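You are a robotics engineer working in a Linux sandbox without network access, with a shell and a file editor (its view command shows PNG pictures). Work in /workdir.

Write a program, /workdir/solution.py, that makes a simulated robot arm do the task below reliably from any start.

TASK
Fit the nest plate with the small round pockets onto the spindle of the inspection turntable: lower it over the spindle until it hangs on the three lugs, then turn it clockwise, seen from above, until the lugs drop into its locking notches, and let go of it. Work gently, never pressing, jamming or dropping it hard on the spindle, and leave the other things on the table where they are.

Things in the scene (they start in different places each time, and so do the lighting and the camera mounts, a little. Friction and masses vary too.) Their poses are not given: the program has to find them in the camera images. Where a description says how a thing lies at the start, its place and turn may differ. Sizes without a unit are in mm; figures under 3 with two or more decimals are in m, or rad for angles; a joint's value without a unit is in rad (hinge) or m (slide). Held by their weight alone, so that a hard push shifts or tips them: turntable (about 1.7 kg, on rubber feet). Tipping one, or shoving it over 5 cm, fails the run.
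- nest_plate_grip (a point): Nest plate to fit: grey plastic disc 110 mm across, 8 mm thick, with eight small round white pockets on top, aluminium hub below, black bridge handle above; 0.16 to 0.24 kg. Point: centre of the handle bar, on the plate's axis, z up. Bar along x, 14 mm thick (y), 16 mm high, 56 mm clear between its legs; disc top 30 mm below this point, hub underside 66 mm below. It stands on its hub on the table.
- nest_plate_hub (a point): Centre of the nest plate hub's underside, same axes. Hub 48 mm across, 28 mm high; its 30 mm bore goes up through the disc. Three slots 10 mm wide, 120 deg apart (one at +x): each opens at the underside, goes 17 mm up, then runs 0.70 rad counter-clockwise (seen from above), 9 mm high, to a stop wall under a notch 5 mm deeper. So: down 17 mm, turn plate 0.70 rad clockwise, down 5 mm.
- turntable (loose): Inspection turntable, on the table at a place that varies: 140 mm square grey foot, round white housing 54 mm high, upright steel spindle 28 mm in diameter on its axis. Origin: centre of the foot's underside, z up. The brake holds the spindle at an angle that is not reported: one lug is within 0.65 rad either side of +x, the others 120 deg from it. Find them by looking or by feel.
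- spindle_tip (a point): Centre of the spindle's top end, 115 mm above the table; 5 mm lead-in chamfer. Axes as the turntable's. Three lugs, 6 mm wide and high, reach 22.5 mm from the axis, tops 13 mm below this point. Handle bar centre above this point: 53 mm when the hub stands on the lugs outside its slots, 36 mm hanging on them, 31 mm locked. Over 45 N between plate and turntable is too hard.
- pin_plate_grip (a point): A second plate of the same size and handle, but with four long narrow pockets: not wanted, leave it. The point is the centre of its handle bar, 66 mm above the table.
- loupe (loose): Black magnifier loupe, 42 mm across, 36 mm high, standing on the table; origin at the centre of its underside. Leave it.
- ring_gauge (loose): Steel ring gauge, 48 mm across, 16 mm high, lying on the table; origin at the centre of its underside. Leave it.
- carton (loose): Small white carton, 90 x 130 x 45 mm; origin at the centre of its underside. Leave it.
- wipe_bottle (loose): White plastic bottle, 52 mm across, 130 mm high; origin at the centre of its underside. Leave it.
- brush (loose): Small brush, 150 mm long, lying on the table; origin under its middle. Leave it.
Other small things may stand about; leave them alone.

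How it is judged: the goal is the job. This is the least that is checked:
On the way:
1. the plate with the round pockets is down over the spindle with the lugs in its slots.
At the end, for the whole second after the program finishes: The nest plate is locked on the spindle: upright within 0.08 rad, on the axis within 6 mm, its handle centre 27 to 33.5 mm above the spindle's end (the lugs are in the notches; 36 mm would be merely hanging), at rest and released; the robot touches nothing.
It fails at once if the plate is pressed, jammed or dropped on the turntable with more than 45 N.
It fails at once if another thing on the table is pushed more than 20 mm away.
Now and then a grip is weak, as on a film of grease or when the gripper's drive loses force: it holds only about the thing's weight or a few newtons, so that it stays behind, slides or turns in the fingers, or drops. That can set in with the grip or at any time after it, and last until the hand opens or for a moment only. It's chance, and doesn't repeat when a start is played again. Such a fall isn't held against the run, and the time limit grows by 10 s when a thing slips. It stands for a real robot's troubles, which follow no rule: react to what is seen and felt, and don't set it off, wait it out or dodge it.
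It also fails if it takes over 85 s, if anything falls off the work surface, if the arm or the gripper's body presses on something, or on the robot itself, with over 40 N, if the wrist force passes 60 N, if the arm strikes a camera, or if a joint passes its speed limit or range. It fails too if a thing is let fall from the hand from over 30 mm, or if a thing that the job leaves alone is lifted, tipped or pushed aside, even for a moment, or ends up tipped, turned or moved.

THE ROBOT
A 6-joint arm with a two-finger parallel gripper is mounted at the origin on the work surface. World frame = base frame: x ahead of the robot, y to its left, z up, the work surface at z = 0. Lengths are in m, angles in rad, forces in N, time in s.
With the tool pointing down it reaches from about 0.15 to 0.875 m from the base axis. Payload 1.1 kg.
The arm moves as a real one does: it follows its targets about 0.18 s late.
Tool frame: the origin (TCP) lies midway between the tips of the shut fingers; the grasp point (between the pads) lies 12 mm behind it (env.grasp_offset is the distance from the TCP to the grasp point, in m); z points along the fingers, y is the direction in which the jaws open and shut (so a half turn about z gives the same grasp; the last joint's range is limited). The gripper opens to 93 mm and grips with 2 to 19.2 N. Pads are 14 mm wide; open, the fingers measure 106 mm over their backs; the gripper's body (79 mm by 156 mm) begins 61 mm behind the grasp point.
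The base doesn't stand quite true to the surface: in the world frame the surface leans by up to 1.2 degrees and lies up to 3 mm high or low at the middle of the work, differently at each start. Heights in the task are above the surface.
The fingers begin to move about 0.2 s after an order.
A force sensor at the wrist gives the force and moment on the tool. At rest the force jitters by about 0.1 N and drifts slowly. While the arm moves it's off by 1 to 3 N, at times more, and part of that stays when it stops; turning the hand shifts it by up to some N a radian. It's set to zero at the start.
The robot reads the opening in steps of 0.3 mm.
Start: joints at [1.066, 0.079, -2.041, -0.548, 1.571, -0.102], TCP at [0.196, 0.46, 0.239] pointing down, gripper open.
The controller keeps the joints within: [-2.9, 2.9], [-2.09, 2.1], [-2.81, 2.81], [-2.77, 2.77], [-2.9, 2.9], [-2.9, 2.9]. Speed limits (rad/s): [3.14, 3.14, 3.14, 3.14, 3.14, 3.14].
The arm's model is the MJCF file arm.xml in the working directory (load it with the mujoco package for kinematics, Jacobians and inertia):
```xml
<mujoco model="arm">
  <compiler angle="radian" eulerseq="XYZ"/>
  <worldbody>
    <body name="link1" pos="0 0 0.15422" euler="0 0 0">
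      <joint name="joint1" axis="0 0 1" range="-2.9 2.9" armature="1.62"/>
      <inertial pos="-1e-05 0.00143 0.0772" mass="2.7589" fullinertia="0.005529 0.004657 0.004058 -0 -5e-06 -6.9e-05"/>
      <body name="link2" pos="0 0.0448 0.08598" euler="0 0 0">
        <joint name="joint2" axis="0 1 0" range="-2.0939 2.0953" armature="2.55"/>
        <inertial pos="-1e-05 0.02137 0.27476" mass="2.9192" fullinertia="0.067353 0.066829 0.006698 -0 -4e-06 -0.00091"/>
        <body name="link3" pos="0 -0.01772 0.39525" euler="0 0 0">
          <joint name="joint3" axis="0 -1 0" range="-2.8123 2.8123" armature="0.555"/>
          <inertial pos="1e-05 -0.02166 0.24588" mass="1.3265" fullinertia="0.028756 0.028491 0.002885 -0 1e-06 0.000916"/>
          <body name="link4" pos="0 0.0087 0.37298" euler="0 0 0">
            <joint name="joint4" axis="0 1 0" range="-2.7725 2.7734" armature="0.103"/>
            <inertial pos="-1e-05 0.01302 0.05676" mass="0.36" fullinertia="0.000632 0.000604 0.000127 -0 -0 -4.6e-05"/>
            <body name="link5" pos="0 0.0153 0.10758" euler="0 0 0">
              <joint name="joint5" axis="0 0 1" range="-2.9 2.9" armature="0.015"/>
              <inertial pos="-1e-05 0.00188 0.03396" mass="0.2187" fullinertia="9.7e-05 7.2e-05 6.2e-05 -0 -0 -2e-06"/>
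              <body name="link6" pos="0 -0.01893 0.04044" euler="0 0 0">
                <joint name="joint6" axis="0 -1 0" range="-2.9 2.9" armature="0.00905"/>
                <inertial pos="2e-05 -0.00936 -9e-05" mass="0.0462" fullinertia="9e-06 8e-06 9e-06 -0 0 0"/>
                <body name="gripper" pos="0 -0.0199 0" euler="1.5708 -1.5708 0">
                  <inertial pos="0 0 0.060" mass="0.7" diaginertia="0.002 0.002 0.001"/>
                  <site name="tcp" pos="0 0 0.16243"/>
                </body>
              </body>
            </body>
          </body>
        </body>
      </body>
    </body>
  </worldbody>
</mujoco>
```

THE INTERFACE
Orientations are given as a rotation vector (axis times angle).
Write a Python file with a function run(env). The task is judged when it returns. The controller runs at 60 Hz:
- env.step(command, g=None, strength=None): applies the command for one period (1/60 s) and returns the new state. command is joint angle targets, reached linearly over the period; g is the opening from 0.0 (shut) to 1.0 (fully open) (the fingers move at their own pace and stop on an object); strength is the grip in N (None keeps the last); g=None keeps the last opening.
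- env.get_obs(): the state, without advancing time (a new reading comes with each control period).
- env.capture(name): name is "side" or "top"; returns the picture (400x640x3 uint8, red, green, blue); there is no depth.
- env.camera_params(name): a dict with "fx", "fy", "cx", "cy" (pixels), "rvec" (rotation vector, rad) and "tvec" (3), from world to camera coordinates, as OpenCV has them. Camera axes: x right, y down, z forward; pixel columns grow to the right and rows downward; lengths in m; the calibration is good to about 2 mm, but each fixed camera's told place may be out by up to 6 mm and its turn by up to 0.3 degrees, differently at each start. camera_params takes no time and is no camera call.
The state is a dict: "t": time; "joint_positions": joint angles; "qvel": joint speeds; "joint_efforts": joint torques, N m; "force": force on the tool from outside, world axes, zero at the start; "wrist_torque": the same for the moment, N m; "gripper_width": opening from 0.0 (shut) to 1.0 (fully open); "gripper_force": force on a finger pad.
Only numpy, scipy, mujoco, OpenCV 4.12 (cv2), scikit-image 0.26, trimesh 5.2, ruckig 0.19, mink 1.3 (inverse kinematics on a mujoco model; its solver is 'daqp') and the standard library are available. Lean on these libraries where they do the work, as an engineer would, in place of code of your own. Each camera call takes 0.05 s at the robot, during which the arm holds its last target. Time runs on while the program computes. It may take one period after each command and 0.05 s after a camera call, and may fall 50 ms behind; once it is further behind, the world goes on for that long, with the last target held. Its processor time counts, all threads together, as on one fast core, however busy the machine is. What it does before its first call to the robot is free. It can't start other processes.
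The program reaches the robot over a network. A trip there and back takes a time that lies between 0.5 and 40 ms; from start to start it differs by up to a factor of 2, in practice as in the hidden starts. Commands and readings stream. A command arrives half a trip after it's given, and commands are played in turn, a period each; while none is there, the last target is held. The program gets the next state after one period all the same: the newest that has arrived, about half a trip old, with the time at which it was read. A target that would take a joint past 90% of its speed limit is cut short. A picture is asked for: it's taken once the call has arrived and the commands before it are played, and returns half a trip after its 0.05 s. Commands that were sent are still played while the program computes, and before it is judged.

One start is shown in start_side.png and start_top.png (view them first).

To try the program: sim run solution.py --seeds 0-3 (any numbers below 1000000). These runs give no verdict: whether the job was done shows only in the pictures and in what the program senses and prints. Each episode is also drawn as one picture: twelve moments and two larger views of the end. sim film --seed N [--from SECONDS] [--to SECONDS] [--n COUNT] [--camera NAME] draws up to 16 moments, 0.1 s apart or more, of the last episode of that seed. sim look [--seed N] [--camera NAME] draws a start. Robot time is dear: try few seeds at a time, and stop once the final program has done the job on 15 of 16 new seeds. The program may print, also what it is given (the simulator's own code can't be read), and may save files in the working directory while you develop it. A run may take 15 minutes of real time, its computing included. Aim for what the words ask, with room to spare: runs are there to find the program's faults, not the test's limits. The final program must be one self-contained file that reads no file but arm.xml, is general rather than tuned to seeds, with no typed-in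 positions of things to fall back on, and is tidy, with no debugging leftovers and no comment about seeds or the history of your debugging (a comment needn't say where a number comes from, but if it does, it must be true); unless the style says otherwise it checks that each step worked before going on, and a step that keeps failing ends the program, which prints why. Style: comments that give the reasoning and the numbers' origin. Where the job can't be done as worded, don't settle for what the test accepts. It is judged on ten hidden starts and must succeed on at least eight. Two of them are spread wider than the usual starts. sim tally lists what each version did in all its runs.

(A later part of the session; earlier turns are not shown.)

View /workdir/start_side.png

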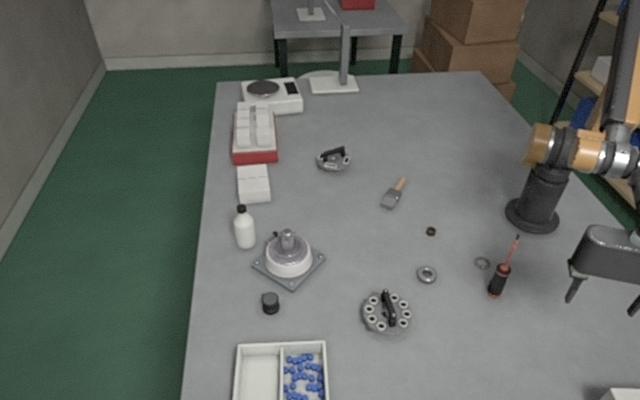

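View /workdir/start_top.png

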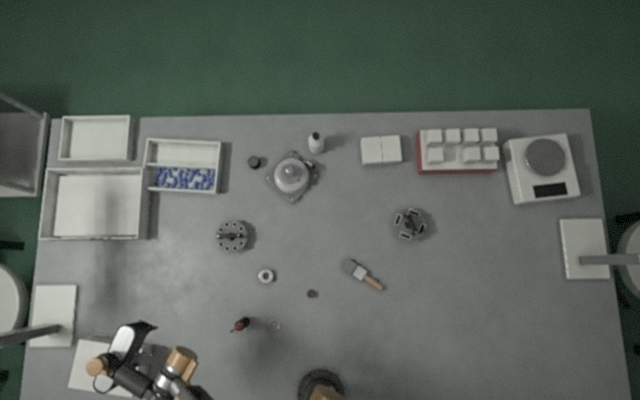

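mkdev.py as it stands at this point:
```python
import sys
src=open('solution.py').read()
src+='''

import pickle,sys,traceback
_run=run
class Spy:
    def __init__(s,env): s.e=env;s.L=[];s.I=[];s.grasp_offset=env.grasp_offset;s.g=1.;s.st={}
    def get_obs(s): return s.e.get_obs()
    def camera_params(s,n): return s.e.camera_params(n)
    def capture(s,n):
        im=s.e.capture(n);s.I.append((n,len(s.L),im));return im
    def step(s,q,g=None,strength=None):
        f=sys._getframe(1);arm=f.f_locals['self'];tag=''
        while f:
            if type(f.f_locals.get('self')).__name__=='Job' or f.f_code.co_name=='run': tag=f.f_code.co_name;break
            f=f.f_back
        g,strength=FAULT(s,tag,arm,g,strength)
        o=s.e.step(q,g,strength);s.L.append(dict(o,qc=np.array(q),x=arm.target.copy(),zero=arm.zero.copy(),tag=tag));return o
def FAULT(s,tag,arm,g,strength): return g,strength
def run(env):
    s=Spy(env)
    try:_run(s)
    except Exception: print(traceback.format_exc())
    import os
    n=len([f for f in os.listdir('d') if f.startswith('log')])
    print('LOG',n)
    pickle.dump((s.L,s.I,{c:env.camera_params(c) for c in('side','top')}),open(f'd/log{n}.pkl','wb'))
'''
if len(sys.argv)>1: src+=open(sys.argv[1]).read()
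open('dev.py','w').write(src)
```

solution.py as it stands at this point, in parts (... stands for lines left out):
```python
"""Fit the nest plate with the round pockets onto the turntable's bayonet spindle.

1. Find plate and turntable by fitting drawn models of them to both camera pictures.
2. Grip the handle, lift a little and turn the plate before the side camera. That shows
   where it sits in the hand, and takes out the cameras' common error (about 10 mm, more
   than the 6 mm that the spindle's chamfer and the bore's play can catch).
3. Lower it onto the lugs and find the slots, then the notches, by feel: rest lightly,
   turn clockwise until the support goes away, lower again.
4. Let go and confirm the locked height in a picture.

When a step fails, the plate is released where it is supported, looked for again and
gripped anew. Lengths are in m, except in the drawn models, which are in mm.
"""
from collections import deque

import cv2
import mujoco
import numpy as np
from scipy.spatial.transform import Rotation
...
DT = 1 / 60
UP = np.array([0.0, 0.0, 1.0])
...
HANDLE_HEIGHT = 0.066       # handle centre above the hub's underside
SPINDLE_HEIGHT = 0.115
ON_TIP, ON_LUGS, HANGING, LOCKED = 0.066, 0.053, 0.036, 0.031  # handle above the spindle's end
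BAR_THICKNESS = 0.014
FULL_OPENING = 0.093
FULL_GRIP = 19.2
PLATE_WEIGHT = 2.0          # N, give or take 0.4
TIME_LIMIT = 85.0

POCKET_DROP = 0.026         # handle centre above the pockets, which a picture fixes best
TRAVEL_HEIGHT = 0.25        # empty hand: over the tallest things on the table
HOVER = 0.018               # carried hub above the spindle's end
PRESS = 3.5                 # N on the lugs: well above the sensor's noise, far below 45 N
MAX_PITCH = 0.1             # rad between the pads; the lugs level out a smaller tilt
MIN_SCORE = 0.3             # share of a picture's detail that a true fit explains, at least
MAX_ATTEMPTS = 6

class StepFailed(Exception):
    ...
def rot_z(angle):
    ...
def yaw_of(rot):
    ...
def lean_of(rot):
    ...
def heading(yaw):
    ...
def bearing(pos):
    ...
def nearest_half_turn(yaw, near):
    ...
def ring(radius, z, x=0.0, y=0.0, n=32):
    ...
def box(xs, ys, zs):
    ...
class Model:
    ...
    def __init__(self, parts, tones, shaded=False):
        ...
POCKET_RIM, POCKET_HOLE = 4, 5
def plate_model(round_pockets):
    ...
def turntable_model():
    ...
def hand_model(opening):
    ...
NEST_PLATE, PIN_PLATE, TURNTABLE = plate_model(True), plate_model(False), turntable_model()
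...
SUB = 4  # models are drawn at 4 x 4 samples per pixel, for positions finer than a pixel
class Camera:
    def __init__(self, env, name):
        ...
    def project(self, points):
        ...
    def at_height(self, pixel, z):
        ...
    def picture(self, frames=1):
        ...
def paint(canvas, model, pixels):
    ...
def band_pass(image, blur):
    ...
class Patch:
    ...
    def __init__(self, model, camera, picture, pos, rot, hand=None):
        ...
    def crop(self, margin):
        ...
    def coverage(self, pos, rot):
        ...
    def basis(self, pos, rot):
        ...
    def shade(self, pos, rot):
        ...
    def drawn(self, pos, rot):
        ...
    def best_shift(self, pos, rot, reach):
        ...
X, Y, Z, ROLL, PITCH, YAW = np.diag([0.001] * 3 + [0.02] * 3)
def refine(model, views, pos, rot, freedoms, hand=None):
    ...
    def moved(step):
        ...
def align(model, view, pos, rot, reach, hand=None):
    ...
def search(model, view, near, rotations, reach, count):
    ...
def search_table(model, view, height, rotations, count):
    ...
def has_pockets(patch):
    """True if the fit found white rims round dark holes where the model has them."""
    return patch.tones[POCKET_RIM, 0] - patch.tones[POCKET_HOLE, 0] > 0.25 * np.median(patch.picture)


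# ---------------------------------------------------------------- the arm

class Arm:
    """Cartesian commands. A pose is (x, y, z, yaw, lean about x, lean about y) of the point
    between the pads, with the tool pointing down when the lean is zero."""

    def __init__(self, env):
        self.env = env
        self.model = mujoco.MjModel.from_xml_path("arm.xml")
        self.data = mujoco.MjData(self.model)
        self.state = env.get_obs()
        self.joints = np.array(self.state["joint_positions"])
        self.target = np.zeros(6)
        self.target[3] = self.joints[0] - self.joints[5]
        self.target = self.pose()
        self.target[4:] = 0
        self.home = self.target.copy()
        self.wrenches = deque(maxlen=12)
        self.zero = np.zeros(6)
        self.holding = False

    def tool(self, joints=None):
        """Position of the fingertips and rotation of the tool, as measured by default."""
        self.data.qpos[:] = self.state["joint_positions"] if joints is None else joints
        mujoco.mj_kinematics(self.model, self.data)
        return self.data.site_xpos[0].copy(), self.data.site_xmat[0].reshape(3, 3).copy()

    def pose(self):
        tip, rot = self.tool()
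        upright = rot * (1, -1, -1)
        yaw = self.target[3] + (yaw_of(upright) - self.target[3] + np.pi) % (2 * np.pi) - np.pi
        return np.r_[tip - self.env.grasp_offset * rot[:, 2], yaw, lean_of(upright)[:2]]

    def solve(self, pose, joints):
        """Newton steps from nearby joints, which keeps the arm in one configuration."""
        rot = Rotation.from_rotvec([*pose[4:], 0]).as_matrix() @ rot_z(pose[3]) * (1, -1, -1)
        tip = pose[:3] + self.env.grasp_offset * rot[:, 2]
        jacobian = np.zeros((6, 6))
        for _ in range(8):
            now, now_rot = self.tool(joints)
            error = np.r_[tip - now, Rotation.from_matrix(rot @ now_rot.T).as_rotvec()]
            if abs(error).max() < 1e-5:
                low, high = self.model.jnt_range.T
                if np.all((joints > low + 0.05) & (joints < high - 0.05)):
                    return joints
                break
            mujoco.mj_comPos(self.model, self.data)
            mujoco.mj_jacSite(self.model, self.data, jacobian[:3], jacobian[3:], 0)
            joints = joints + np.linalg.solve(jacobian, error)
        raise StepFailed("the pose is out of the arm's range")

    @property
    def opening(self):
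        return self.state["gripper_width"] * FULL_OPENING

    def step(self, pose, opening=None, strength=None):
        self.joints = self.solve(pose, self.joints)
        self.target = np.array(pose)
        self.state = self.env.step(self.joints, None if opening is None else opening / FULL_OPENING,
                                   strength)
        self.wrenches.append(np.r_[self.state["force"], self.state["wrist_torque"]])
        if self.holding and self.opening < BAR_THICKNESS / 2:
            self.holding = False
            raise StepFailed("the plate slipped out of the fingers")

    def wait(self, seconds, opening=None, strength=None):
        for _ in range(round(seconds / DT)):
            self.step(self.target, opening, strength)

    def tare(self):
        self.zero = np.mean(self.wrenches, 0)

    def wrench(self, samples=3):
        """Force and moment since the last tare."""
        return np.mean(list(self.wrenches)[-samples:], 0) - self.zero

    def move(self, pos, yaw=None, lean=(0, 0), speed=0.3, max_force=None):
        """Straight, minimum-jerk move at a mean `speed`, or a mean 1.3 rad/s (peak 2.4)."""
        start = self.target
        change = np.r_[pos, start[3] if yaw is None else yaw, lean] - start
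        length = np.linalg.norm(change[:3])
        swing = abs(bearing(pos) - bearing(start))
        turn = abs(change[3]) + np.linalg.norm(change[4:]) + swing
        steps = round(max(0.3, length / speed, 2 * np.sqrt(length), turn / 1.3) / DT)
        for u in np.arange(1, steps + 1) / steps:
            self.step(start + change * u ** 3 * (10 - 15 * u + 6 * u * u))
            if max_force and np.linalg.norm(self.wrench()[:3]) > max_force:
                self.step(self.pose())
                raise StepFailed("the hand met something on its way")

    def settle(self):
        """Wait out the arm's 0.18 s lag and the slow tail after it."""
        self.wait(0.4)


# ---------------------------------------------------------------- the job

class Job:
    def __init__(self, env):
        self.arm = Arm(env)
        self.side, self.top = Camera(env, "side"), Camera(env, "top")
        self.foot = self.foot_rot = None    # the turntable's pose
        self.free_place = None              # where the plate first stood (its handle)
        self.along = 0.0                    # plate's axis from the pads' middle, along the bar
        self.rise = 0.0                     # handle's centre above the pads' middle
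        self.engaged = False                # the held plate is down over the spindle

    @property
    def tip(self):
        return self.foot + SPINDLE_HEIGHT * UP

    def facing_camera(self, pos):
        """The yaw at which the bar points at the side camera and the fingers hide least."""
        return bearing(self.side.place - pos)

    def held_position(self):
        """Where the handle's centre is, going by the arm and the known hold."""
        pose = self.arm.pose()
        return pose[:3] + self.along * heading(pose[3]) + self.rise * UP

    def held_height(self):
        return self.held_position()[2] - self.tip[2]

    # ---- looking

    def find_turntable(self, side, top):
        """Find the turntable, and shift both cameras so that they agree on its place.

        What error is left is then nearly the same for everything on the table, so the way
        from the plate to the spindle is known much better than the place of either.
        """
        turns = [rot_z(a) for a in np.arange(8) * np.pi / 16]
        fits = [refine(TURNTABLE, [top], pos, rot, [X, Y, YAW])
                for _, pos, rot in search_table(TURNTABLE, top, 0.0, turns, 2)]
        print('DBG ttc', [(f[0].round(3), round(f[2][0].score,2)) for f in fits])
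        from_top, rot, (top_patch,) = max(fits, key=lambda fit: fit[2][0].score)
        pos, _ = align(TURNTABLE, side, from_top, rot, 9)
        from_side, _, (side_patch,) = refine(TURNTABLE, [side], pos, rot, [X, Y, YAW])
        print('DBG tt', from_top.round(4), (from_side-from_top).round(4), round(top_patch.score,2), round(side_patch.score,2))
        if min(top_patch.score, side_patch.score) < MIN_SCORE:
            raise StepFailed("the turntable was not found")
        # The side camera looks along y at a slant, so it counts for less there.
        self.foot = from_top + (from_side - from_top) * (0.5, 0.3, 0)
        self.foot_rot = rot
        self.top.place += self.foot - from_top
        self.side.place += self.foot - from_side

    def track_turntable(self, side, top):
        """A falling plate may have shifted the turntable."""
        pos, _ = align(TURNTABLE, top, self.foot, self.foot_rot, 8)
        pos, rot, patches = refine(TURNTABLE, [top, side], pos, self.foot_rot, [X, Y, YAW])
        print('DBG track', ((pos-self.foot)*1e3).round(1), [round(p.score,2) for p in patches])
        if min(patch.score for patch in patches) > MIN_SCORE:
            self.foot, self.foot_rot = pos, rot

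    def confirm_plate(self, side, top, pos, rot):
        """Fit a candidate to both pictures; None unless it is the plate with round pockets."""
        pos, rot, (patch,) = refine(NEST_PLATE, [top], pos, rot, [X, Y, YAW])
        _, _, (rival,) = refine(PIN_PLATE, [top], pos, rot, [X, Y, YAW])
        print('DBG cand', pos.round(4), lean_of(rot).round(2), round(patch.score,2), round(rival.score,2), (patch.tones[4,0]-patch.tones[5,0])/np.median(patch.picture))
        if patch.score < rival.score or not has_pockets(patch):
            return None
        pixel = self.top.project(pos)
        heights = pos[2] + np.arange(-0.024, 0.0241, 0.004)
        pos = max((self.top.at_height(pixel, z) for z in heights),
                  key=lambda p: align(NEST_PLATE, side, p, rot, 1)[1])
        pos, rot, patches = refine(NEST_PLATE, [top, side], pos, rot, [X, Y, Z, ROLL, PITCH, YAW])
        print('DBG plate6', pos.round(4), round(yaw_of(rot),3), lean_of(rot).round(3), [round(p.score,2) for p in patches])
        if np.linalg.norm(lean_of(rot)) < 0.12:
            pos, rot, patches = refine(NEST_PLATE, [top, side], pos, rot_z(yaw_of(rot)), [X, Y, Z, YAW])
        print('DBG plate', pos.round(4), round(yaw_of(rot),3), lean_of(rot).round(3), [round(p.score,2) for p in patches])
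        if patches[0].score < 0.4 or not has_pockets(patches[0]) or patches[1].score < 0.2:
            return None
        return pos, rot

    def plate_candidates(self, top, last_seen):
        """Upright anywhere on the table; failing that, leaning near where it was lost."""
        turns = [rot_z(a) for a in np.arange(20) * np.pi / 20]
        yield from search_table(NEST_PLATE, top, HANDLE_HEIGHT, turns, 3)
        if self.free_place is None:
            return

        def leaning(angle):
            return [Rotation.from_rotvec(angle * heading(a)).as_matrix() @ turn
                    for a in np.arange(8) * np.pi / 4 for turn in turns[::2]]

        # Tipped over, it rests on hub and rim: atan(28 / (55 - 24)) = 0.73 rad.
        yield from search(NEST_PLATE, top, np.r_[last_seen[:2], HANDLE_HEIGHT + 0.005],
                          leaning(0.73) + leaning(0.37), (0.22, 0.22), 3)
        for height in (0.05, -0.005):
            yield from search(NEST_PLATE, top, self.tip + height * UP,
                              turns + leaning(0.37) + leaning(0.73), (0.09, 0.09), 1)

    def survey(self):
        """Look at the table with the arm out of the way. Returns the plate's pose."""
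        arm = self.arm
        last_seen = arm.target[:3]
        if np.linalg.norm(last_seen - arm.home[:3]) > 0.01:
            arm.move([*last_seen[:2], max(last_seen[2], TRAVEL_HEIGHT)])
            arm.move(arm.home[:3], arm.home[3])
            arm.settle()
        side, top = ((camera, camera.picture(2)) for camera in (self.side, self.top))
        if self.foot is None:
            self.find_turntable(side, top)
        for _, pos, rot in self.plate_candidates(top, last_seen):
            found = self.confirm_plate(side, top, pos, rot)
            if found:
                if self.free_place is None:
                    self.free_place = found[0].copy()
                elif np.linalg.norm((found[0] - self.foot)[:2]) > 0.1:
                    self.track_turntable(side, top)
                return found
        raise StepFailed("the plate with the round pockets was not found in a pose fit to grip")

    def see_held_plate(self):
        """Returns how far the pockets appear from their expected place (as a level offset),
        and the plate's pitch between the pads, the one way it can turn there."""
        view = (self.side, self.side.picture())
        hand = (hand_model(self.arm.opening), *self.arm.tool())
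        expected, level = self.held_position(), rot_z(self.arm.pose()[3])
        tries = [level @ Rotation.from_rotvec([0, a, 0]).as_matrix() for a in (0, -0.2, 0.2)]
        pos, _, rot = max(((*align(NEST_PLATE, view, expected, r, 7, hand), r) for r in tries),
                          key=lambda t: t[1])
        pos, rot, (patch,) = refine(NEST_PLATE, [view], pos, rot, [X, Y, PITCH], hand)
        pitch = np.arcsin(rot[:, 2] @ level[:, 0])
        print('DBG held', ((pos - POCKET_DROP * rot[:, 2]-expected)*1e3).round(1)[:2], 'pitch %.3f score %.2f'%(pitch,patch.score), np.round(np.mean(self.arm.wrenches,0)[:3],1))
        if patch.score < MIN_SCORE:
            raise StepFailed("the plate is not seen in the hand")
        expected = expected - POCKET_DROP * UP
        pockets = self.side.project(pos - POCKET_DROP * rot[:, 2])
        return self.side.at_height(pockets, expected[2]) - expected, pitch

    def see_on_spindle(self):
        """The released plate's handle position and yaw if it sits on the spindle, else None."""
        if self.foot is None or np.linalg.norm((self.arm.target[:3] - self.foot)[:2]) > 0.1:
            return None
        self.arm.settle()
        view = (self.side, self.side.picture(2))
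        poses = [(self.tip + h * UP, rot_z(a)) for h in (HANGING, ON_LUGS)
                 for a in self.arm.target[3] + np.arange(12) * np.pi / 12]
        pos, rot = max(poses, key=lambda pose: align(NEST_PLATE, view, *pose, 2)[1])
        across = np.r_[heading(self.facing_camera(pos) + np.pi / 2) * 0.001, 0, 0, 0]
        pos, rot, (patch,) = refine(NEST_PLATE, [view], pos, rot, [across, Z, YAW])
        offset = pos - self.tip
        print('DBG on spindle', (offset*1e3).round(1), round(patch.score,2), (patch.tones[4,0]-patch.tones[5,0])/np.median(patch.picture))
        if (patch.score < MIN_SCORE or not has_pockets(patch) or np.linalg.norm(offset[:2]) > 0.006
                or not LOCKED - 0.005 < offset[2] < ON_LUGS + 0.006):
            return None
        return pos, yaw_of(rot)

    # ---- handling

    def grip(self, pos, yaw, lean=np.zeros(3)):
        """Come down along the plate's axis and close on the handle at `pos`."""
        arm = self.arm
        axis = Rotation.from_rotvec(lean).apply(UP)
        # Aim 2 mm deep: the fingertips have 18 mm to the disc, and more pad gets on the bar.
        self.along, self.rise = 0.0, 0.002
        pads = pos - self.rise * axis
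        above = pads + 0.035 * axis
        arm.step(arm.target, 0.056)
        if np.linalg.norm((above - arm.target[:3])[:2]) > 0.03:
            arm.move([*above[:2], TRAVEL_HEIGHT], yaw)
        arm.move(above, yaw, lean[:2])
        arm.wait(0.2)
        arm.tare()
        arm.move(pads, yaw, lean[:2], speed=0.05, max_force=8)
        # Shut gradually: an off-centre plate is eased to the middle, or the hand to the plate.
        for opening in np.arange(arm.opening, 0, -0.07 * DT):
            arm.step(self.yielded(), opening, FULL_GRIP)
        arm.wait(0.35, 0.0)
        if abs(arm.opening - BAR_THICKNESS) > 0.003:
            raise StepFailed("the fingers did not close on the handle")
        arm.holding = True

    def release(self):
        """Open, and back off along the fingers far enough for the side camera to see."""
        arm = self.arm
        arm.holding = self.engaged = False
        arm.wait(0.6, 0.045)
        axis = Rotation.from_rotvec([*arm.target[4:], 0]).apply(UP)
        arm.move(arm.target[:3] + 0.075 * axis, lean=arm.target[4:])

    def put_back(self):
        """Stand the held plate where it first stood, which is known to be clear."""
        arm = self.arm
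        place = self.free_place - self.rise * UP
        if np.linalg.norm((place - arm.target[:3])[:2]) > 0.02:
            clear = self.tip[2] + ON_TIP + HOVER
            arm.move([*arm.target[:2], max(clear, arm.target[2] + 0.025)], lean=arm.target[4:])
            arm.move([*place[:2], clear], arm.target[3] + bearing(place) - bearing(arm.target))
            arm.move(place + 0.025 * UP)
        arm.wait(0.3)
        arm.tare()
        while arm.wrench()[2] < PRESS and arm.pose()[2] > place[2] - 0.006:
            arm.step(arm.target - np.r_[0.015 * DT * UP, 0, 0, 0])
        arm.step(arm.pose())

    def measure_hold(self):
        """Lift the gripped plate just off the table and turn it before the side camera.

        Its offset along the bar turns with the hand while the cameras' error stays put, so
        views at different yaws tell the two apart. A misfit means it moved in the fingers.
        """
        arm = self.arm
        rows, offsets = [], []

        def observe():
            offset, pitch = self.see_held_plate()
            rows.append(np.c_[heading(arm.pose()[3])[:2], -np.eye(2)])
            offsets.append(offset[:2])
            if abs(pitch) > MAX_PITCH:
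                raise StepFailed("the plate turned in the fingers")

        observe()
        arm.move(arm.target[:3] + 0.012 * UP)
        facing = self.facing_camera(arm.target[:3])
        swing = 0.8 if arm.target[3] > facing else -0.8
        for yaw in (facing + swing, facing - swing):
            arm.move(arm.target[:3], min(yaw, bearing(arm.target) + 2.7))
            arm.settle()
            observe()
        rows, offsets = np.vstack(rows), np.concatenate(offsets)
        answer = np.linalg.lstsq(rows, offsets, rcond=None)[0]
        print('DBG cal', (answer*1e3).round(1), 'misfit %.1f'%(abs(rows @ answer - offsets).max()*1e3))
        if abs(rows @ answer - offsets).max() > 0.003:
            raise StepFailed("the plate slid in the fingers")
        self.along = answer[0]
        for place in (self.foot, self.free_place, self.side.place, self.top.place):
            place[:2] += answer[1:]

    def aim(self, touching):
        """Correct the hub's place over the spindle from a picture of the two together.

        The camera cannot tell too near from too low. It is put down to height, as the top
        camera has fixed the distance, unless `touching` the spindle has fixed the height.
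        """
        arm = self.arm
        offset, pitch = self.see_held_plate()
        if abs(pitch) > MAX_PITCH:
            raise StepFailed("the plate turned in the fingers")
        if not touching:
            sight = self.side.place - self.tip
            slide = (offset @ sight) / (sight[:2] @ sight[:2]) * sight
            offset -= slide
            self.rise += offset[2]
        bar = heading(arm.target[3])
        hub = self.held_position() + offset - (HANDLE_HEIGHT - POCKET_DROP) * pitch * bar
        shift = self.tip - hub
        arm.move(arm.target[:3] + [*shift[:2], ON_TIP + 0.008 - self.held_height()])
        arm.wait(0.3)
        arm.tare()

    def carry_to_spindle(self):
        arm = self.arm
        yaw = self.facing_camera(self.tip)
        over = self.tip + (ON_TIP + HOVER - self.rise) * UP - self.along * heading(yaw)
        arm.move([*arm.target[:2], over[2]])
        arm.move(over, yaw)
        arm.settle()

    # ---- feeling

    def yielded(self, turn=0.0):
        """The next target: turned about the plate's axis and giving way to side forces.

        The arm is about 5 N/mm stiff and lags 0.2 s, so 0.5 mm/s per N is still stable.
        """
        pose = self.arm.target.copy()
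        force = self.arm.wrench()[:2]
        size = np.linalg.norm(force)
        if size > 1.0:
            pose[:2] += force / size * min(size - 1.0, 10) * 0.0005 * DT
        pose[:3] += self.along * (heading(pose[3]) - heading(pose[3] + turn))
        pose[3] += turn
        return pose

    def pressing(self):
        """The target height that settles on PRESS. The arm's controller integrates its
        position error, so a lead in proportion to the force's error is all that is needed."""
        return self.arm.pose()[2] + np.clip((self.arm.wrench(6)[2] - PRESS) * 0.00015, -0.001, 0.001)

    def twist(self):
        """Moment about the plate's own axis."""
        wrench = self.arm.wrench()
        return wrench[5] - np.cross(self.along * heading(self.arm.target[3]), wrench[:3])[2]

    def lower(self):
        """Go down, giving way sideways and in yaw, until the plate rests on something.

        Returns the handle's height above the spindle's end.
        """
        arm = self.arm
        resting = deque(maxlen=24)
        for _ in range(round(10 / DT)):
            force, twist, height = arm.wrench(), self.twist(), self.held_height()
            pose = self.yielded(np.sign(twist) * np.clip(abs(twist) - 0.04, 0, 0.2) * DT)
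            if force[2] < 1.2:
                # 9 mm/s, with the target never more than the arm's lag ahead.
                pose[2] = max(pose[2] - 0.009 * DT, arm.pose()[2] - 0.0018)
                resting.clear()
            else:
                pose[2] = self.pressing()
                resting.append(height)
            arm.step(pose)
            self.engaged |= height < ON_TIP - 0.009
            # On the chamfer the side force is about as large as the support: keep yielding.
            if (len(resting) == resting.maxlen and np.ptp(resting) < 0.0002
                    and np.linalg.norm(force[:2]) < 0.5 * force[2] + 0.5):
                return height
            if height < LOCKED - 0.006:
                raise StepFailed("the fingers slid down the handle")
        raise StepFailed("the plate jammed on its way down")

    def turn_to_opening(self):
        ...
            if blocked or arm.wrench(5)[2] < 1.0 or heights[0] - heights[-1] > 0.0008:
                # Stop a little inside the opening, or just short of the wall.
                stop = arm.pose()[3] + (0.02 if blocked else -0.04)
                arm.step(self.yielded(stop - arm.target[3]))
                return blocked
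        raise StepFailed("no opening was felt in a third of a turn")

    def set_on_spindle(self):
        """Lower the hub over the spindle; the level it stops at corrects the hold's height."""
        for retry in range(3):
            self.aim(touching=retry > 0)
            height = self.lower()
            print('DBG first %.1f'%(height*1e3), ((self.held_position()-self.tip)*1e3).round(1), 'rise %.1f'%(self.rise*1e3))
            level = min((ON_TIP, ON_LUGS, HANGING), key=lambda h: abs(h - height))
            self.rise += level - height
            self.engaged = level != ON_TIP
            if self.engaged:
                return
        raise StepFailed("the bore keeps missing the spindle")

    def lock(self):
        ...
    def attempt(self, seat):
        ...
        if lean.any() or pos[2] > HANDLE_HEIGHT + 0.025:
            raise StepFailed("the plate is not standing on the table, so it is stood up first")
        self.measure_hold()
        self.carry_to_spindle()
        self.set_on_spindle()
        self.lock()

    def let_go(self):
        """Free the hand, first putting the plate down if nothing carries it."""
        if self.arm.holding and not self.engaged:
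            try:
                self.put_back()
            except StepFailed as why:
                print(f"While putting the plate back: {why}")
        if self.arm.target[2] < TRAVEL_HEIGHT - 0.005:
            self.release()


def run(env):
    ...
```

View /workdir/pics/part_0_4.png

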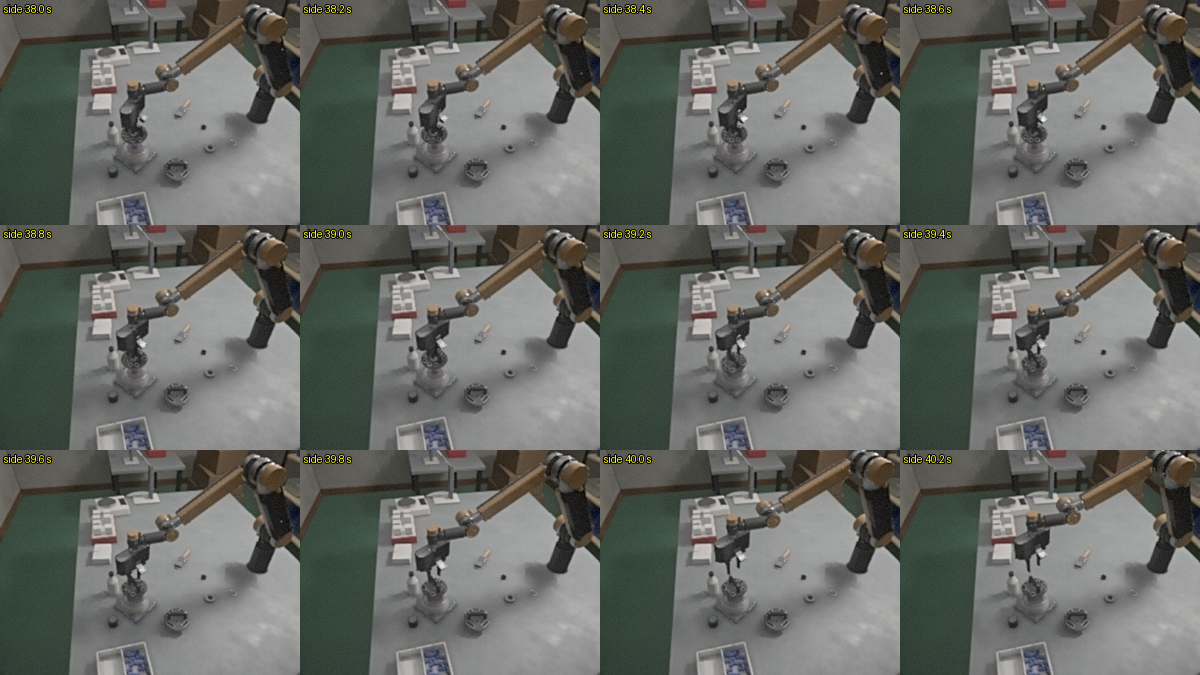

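```bash
cd /workdir; cat > p5.py <<'E'
import pickle,sys,numpy as np,solution as S
np.set_printoptions(precision=2,suppress=True,linewidth=200)
cal={0:(2.1,-7),3:(-9.3,-5.5),2:(-1.4,2.4),4:(-1,-2.9),1:(.2,-1.1),5:(-.4,2.8),6:(.9,.8)}
for n,c in cal.items():
    L,I,P=pickle.load(open(f'd/log{n}.pkl','rb'))
    k=next(i for i,l in enumerate(L) if l['gripper_width']*93<14.5)
    y=S.heading(L[k]['x'][3]+np.pi/2);x=S.heading(L[k]['x'][3])
    print(n,'expected d',y[:2]@c)
    W=L[k-24:k+3];z=np.mean([l['wrist_torque'] for l in L[k-32:k-24]],0)
    print(np.array([l['gripper_width']*93 for l in W]).round(1));print(np.array([(l['wrist_torque']-z)@x for l in W]));print(np.array([l['gripper_force'] for l in W]).round(1))
E
python p5.py
```

```text
0 expected d -6.741786321904419
[42.4 41.2 40.  38.8 37.6 36.4 35.5 34.3 33.1 31.9 30.7 29.5 28.3 27.1 26.2 25.  23.7 22.5 21.3 20.1 18.9 17.7 16.8 15.6 14.4 13.8 13.8]
[-0.   -0.   -0.   -0.   -0.    0.   -0.01 -0.   -0.   -0.01  0.01 -0.   -0.   -0.14  0.02 -0.01 -0.06 -0.01 -0.04 -0.04 -0.02 -0.04 -0.04 -0.02 -0.04  0.1   0.06]
[ 0.   0.   0.   0.   0.   0.   0.   0.   0.   0.   0.   0.   0.   0.4  0.   0.1  0.2  0.1  0.1  0.1  0.1  0.1  0.1  0.1  0.1 19.2 19.2]
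3 expected d -7.798634706353721
[42.4 41.2 40.  38.8 37.6 36.4 35.5 34.3 33.1 31.9 30.7 29.5 28.3 27.1 26.2 25.  23.7 22.5 21.3 20.1 18.9 17.7 16.8 15.6 14.4 13.8 14.1]
[ 0.    0.   -0.   -0.   -0.01 -0.   -0.   -0.01  0.    0.   -0.   -0.    0.   -0.02 -0.1  -0.02 -0.05 -0.09 -0.04 -0.07 -0.07 -0.05 -0.06 -0.06  0.15  0.15  0.03]
[ 0.   0.   0.   0.   0.   0.   0.   0.   0.   0.   0.   0.   0.   0.2  0.2  0.1  0.2  0.2  0.1  0.2  0.2  0.2  0.2  0.2  5.  18.8 18.8]
2 expected d 1.3167814851020831
[42.4 41.2 40.  38.8 37.6 36.4 35.5 34.3 33.1 31.9 30.7 29.5 28.3 27.1 26.2 25.  23.7 22.5 21.3 20.1 18.9 17.7 16.8 15.6 14.4 13.8 13.8]
[ 0.   -0.   -0.    0.   -0.    0.    0.    0.01  0.    0.    0.    0.    0.    0.   -0.    0.01 -0.    0.   -0.    0.   -0.    0.01  0.13 -0.01  0.14 -0.13  0.03]
[ 0.   0.   0.   0.   0.   0.   0.   0.   0.   0.   0.   0.   0.   0.   0.   0.   0.   0.   0.   0.   0.   0.   0.4  0.   0.4 19.2 19.2]
4 expected d -1.2111875971184665
[42.4 41.2 40.  38.8 37.6 36.4 35.5 34.3 33.1 31.9 30.7 29.5 28.3 27.1 26.2 25.  23.7 22.5 21.3 20.1 18.9 17.7 16.8 15.6 14.4 13.8 13.8]
[-0.   -0.   -0.    0.01  0.   -0.01 -0.   -0.    0.    0.01  0.01  0.   -0.    0.    0.    0.01  0.   -0.    0.    0.   -0.01 -0.12 -0.08 -0.02 -0.01  0.07  0.07]
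[ 0.   0.   0.   0.   0.   0.   0.   0.   0.   0.   0.   0.   0.   0.   0.   0.   0.   0.   0.   0.   0.   0.5  0.2  0.   0.  19.2 19.2]
1 expected d -1.0980261512980118
[42.4 41.2 40.  38.8 37.6 36.4 35.5 34.3 33.1 31.9 30.7 29.5 28.3 27.1 26.2 25.  23.7 22.5 21.3 20.1 18.9 17.7 16.8 15.6 14.4 13.8 13.8]
[ 0.01 -0.01  0.01  0.    0.    0.01  0.   -0.01  0.   -0.    0.01 -0.01 -0.   -0.   -0.01 -0.   -0.01 -0.    0.    0.   -0.01 -0.   -0.16 -0.05 -0.06  0.14  0.07]
[ 0.   0.   0.   0.   0.   0.   0.   0.   0.   0.   0.   0.   0.   0.   0.   0.   0.   0.   0.   0.   0.   0.   0.4  0.   0.2 19.2 19.2]
5 expected d 2.691087350707265
[42.4 41.2 40.  38.8 37.6 36.4 35.5 34.3 33.1 31.9 30.7 29.5 28.3 27.1 26.2 25.  23.7 22.5 21.3 20.1 18.9 17.7 16.8 15.6 14.4 13.8 13.8]
[ 0.01  0.01  0.    0.    0.    0.    0.    0.01 -0.    0.    0.01  0.    0.   -0.    0.01 -0.01  0.   -0.   -0.   -0.01  0.   -0.01  0.06  0.09  0.    0.13  0.09]
[ 0.   0.   0.   0.   0.   0.   0.   0.   0.   0.   0.   0.   0.   0.   0.   0.   0.   0.   0.   0.   0.   0.   0.1  0.2  0.  19.2 19.2]
6 expected d 0.4464848732209134
[42.4 41.2 40.  38.8 37.6 36.4 35.5 34.3 33.1 31.9 30.7 29.5 28.3 27.1 26.2 25.  23.7 22.5 21.3 20.1 18.9 17.7 16.8 15.6 14.4 13.8 13.8]
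[ 0.   -0.01 -0.    0.    0.   -0.    0.   -0.   -0.    0.01  0.    0.01 -0.    0.01  0.01  0.    0.01  0.01 -0.    0.01  0.01  0.    0.01 -0.    0.06  0.13  0.04]
[ 0.   0.   0.   0.   0.   0.   0.   0.   0.   0.   0.   0.   0.   0.   0.   0.   0.   0.   0.   0.   0.   0.   0.   0.   0.5 19.2 19.1]
```

```bash
cd /workdir; python - <<'E'
s=open('solution.py').read()
def cut(a,b,new):
    global s
    i=s.index(a);j=s.index(b,i) if b else len(s);s=s[:i]+new+s[j:]
def rep(a,b):
    global s
    assert s.count(a)==1,a;s=s.replace(a,b)
cut('2. Grip the handle','When a step fails','''2. Grip the handle. The cameras can be 10 mm out, more than the 6 mm that the spindle's
   chamfer and the bore's play will catch, so their error is measured: across the bar by
   which finger touches first, along it by turning the plate before the side camera.
3. Lower the plate onto the lugs and find the slots, then the notches, by feel: rest
   lightly, turn clockwise until the support goes away, lower again.
4. Let go and confirm the locked height in a picture.

''')
rep("TRAVEL_HEIGHT = 0.25        # empty hand: over the tallest things on the table","TRAVEL_HEIGHT = 0.28        # empty hand: the tallest thing seen on the table is 0.22 high")
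rep("        self.home = self.target.copy()\n","        self.home = self.target.copy()\n        self.home[2] = TRAVEL_HEIGHT\n")
rep("np.linalg.norm(last_seen - arm.home[:3]) > 0.01","np.linalg.norm((last_seen - arm.home[:3])[:2]) > 0.01")
cut("    def confirm_plate","    def plate_candidates",'''    def confirm_plate(self, side, top, pos, rot):
        """Fit a candidate to both pictures; None unless it is the plate with round pockets."""
        tilts = [] if self.free_place is None else [ROLL, PITCH]    # it starts upright
        _, _, (rival,) = refine(PIN_PLATE, [top], pos, rot, [X, Y, YAW])
        pos, rot, (patch,) = refine(NEST_PLATE, [top], pos, rot, [X, Y, YAW] + tilts)
        print('DBG cand', pos.round(4), lean_of(rot).round(2), round(patch.score,2), round(rival.score,2), (patch.tones[4,0]-patch.tones[5,0])/np.median(patch.picture))
        if patch.score < max(0.42, rival.score) or not has_pockets(patch):
            return None
        # The side picture gives the height along the top camera's line of sight.
        pixel = self.top.project(pos)
        heights = pos[2] + np.linspace(-1, 1, 15) * (0.028 if tilts else 0.014)
        pos = max((self.top.at_height(pixel, z) for z in heights),
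                  key=lambda p: align(NEST_PLATE, side, p, rot, 1)[1])
        if tilts:
            pos, rot, patches = refine(NEST_PLATE, [top, side], pos, rot, [X, Y, Z, YAW] + tilts)
            print('DBG plate6', pos.round(4), round(yaw_of(rot),3), lean_of(rot).round(3), [round(p.score,2) for p in patches])
        if np.linalg.norm(lean_of(rot)) < 0.12:
            pos, rot, patches = refine(NEST_PLATE, [top, side], pos, rot_z(yaw_of(rot)), [X, Y, Z, YAW])
        print('DBG plate', pos.round(4), round(yaw_of(rot),3), lean_of(rot).round(3), [round(p.score,2) for p in patches])
        return pos, rot

''')
rep('''    # ---- looking
''','''    def correct_map(self, error):
        """Shift the cameras, and all that was found with them, by their measured error."""
        for place in (self.foot, self.free_place, self.side.place, self.top.place):
            place += error

    # ---- looking
''')
rep('''        """Come down along the plate's axis and close on the handle at `pos`."""''','''        """Come down along the plate's axis and close on the handle at `pos`.

        Returns how far to the left of `pos` the bar really was: half of what the fingers
        still had to close when the first of them touched it.
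        """''')
cut("        # Shut gradually","    def release",'''        arm.wait(0.35)
        arm.tare()
        # Shut gradually: an off-centre plate is eased to the middle, or the hand to the plate.
        offset = None
        for i in range(round(1.15 / DT)):
            before = arm.opening
            arm.step(self.yielded(), max(0.056 - 0.07 * DT * i, 0.0), FULL_GRIP)
            moment = arm.wrench(1)[3:] @ heading(yaw)
            if offset is None and abs(moment) > 0.035:  # 0.2 N at the tips; the noise is 0.005
                offset = np.sign(moment) * ((before + arm.opening) / 2 - BAR_THICKNESS) / 2
        if abs(arm.opening - BAR_THICKNESS) > 0.003:
            raise StepFailed("the fingers did not close on the handle")
        if arm.state["gripper_force"] < FULL_GRIP / 2:
            raise StepFailed("the grip is weak")
        arm.holding = True
        print('DBG grip offset', offset)
        return offset or 0.0

''')
cut("    def measure_hold","    # ---- feeling",'''    def carry_to_spindle(self):
        """Carry the plate over the spindle and find where along the bar it is held.

        That offset turns with the hand while the camera's error stays put, so two views, a
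        quarter turn apart, tell one from the other. As the fingers do not move the plate
        along its bar, the offset is also how far the cameras were out in that direction.
        """
        arm = self.arm
        bar_on_table = heading(arm.target[3])
        facing = self.facing_camera(self.tip)
        over = self.tip + (ON_TIP + HOVER - self.rise) * UP
        arm.move([*arm.target[:2], over[2]])
        across = heading(facing + np.pi / 2)
        seen = []
        for swing in (-0.7, 0.7):
            arm.move(over, facing + swing)
            arm.settle()
            offset, pitch = self.see_held_plate()
            seen.append(offset @ across + POCKET_DROP * pitch * np.sin(swing))
        self.along = (seen[1] - seen[0]) / (2 * np.sin(0.7))
        error = self.along * bar_on_table
        self.correct_map(error)
        print('DBG along %.1f'%(self.along*1e3))
        return offset + error - self.along * heading(arm.target[3]), pitch

    def aim(self, offset, pitch, touching):
        """Put the hub just over the spindle, given a view of the held plate.

        What is left of the offset is the side camera's error, and is taken off its place and
        the turntable's. That camera cannot tell too near from too low: the offset counts as
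        height, the top camera having fixed the distance, unless `touching` has fixed the height.
        """
        arm = self.arm
        bar = heading(arm.target[3])
        offset = offset + POCKET_DROP * pitch * bar
        if not touching:
            sight = self.side.place - self.tip
            offset -= (offset @ sight) / (sight[:2] @ sight[:2]) * sight
            self.rise += offset[2]
        print('DBG aim', (offset*1e3).round(1))
        self.foot[:2] -= offset[:2]
        self.side.place[:2] -= offset[:2]
        shift = self.tip - (self.held_position() - HANDLE_HEIGHT * pitch * bar)
        arm.move(arm.target[:3] + [*shift[:2], ON_TIP + 0.008 - self.held_height()])
        arm.settle()
        arm.tare()

''')
rep('''        if patch.score < MIN_SCORE:
            raise StepFailed("the plate is not seen in the hand")
''','''        if patch.score < MIN_SCORE or not has_pockets(patch):
            raise StepFailed("the plate is not seen in the hand")
        if abs(pitch) > MAX_PITCH:
            raise StepFailed("the plate turned in the fingers")
''')
rep('''        return self.side.at_height(pockets, expected[2]) - expected, pitch''','''        # The pitch reads up to about 0.03 rad on a level plate; that much is discounted.
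        return (self.side.at_height(pockets, expected[2]) - expected,
                pitch - np.clip(pitch, -0.03, 0.03))''')
rep("            self.engaged |= height < ON_TIP - 0.009\n","            self.engaged |= height < ON_LUGS - 0.006\n")
cut("    def set_on_spindle","    def let_go",'''    def bore_wall_felt(self):
        """Slide sideways: over the spindle the bore's wall is met within its 2 mm of play,
        whereas on the spindle's end the hub just slides on."""
        arm = self.arm
        way = heading(arm.target[3] + np.pi / 2)    # the pads hold firmest in this direction
        start = arm.pose()
        for _ in range(round(2.5 / DT)):
            pose = arm.target.copy()
            pose[:3] += way * 0.004 * DT
            pose[2] = self.pressing()
            arm.step(pose)
            here = arm.pose()
            if arm.wrench()[:3] @ way < -2.2:
                print('DBG wall after %.1f'%((here-start)[:3]@way*1e3), 'dz %.1f'%((here-start)[2]*1e3))
                pose[:2] = (here[:3] - 0.0015 * way)[:2]    # half the play, and the give
                arm.step(pose)
                arm.wait(0.3)
                # A chamfer pushes back too, but only after the hub has ridden up it.
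                return here[2] - start[2] < 0.0006
            if (here - start)[:3] @ way > 0.005:
                break
        return False

    def set_level(self, level):
        """Contact has shown the handle's true height: bring hold and side camera into line."""
        error = level - self.held_height()
        self.rise += error
        self.side.place[2] += error

    def set_on_spindle(self, offset, pitch):
        """Lower the hub over the spindle, until it stands or hangs on the lugs."""
        for miss in range(3):
            self.aim(offset, pitch, touching=miss > 0)
            height = self.lower()
            print('DBG first %.1f'%(height*1e3), ((self.held_position()-self.tip)*1e3).round(1), 'rise %.1f'%(self.rise*1e3))
            if height < (ON_LUGS + HANGING) / 2:
                return self.set_level(HANGING)
            if height < ON_TIP - 0.004 and self.bore_wall_felt():
                self.engaged = True
                if self.held_height() > height - 0.001:
                    self.set_level(ON_LUGS)
                return
            self.engaged = False
            self.rise += ON_TIP - height
            offset, pitch = self.see_held_plate()
        raise StepFailed("the bore keeps missing the spindle")

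    def lock(self):
        """From the lugs down 17 mm into the slots, then on to the notches and 5 mm more."""
        height = self.held_height()
        for _ in range(8):
            blocked = self.turn_to_opening()
            before, height = height, self.lower()
            print('DBG level %.1f'%(height*1e3), blocked, 'yaw %.3f'%self.arm.pose()[3], ((self.held_position()-self.tip)*1e3).round(1), 't %.1f'%self.arm.state['t'])
            self.foot[:2] = self.held_position()[:2]
            sunk = before - height > 0.003
            if sunk and before < HANGING + 0.004:
                return
            if blocked and not sunk:
                # At the stop wall nothing but the notch can carry the plate.
                if height > HANGING + 0.002:
                    raise StepFailed("the plate neither turns further nor sinks")
                return self.set_level(LOCKED)
        raise StepFailed("the plate does not sink into the slots")

    # ---- one try

    def attempt(self, seat):
        """Take the plate from wherever it is as far as it will go; `seat` is its position
        and yaw if it already sits on the spindle. The caller lets go of it."""
        if seat:
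            pos, yaw = seat
            # Of the two grips, take the one that leaves the last joint most clockwise travel.
            self.grip(pos, nearest_half_turn(yaw, bearing(pos) + 1.2))
            self.engaged = True
            self.arm.zero[2] -= PLATE_WEIGHT    # as if tared with the plate in the hand
            self.lower()
        else:
            pos, rot = self.survey()
            yaw, lean = nearest_half_turn(yaw_of(rot), bearing(pos) + 0.6), lean_of(rot)
            offset = self.grip(pos, yaw, lean)
            if lean.any() or pos[2] > HANDLE_HEIGHT + 0.025:
                raise StepFailed("the plate is not standing on the table, so it is stood up first")
            self.correct_map(offset * heading(yaw + np.pi / 2))
            self.set_on_spindle(*self.carry_to_spindle())
        self.lock()

''')
open('solution.py','w').write(s)
E
python mkdev.py; sim run dev.py --seeds 4,7,8,9
```

```text
seed 4: ran (26.01 s, 0.39 s of it while the program computed)
  peaks (forces smoothed over 0.04 s; joint_speed as a share of its limit): {'wrist_N': 3.93, 'joint_speed': 0.72}
  printed:
    DBG ttc [(array([0.67 , 0.138, 0.   ]), np.float64(0.63)), (array([ 0.768, -0.419,  0.   ]), np.float64(0.24))]
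    DBG tt [0.6699 0.1377 0.    ] [0.0059 0.0039 0.    ] 0.63 0.51
    DBG cand [ 0.4988 -0.3921  0.066 ] [0. 0. 0.] 0.65 0.3 0.8377477633264396
    DBG plate [ 0.499  -0.392   0.0665] 0.833 [0. 0. 0.] [np.float64(0.65), np.float64(0.36)]
    DBG grip offset -0.002318975515463918
    DBG held [ 0.4 -5.9] pitch 0.018 score 0.59 [ 0.2  0.  -1.9]
    DBG held [-0.6 -5.2] pitch 0.004 score 0.58 [ 0.3 -0.1 -1.9]
    DBG along 0.8
    DBG aim [ 1.  -0.1  5.5]
    DBG first 55.1 [ 1.5  1.2 55.1] rise 7.5
    DBG wall after 0.3 dz -0.3
    DBG level 36.4 False yaw 2.099 [ 2.8  2.1 36.4] t 20.0
    DBG level 31.3 False yaw 1.424 [-0.1  0.1 31.3] t 23.1
    DBG on spindle [-0.1  0.  31.3] 0.55 0.7681033369142239
    The plate is locked on the spindle and released.
    LOG 9
seed 7: ran (23.62 s, 0.38 s of it while the program computed)
  peaks (forces smoothed over 0.04 s; joint_speed as a share of its limit): {'wrist_N': 3.77, 'joint_speed': 0.72}
  printed:
    DBG ttc [(array([ 0.566, -0.024,  0.   ]), np.float64(0.66)), (array([ 0.805, -0.422,  0.   ]), np.float64(0.29))]
    DBG tt [ 0.5656 -0.0235  0.    ] [0.0035 0.0019 0.    ] 0.66 0.59
    DBG cand [0.5034 0.4065 0.066 ] [0. 0. 0.] 0.72 0.35 0.8261554511520341
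    DBG plate [0.5022 0.4045 0.0724] 0.347 [0. 0. 0.] [np.float64(0.71), np.float64(0.8)]
    DBG grip offset 6.438466494845373e-05
    DBG held [ 2.  -1.8] pitch -0.003 score 0.60 [ 0.1  0.2 -2.1]
    DBG held [ 0.8 -1.8] pitch 0.010 score 0.52 [-0.2  0.4 -2.4]
    DBG along 0.9
    DBG aim [ 2.4 -0.4  1.6]
    DBG first 55.3 [ 0.4 -0.4 55.3] rise 3.6
    DBG wall after 2.5 dz -0.1
    DBG level 35.8 False yaw 1.553 [-0.2 -0.6 35.8] t 17.6
    DBG level 30.7 False yaw 0.871 [-0.  -0.3 30.7] t 20.6
    DBG on spindle [ 0.1 -0.  30.5] 0.59 0.9010449705712463
    The plate is locked on the spindle and released.
    LOG 7
seed 8: ran (26.59 s, 0.35 s of it while the program computed)
  peaks (forces smoothed over 0.04 s; joint_speed as a share of its limit): {'wrist_N': 3.99, 'joint_speed': 0.72}
  printed:
    DBG ttc [(array([ 0.513, -0.047,  0.   ]), np.float64(0.58)), (array([ 0.751, -0.209,  0.   ]), np.float64(0.26))]
    DBG tt [ 0.5129 -0.0467  0.    ] [-0.0043 -0.0058  0.    ] 0.58 0.69
    DBG cand [ 0.4409 -0.2751  0.066 ] [0. 0. 0.] 0.66 0.28 0.8208643834386214
    DBG plate [ 0.4409 -0.2747  0.0681] 1.814 [0. 0. 0.] [np.float64(0.67), np.float64(0.58)]
    DBG grip offset 0.002845046713917527
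    DBG held [-1.1 -6.8] pitch -0.034 score 0.55 [-0.1  0.4 -2.1]
    DBG held [ 3.5 -7.7] pitch -0.029 score 0.49 [ 0.7 -0.  -2.4]
    DBG along -3.7
    DBG aim [ 1.2 -0.3  0.4]
    DBG first 54.8 [ 0.5  0.  54.8] rise 2.4
    DBG wall after 0.8 dz 0.1
    DBG level 36.0 False yaw 1.203 [ 1.3  0.8 36. ] t 20.5
    DBG level 31.0 False yaw 0.517 [ 0.1 -0.1 31. ] t 23.6
    DBG on spindle [-0.3  0.1 30.9] 0.51 0.5980519618098971
    The plate is locked on the spindle and released.
    LOG 10
seed 9: ran (22.62 s, 0.24 s of it while the program computed)
  peaks (forces smoothed over 0.04 s; joint_speed as a share of its limit): {'wrist_N': 4.12, 'joint_speed': 0.72}
  printed:
    DBG ttc [(array([0.625, 0.043, 0.   ]), np.float64(0.62)), (array([0.544, 0.309, 0.   ]), np.float64(0.17))]
    DBG tt [0.6247 0.0428 0.    ] [-0.0034  0.0107  0.    ] 0.62 0.54
    DBG cand [0.5408 0.302  0.066 ] [0. 0. 0.] 0.61 0.32 0.7459994903610838
    DBG plate [0.5409 0.3011 0.0692] 1.25 [0. 0. 0.] [np.float64(0.59), np.float64(0.65)]
    DBG grip offset 0.0045735663659793825
    DBG held [-1.8  9. ] pitch 0.020 score 0.54 [-0.3 -0.3 -1.9]
    DBG held [6.4 8.4] pitch -0.013 score 0.59 [-0.4  0.3 -1.9]
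    DBG along -6.3
    DBG aim [-0.1  0.  -6.9]
    DBG first 50.4 [ 0.5 -0.3 50.4] rise -4.9
    DBG wall after 0.4 dz 0.0
    DBG level 36.0 False yaw 1.950 [ 1.9  0.4 36. ] t 16.5
    DBG level 30.9 False yaw 1.240 [ 0.8 -0.5 30.9] t 19.7
    DBG on spindle [-0.2  0.  31.9] 0.52 0.7608953365877146
    The plate is locked on the spindle and released.
    LOG 8
seed 4 drawn, picture: /workdir/pics/film_24_4.png
seed 7 drawn, picture: /workdir/pics/film_24_7.png
seed 8 drawn, picture: /workdir/pics/film_24_8.png
seed 9 drawn, picture: /workdir/pics/film_24_9.png
4 run
```

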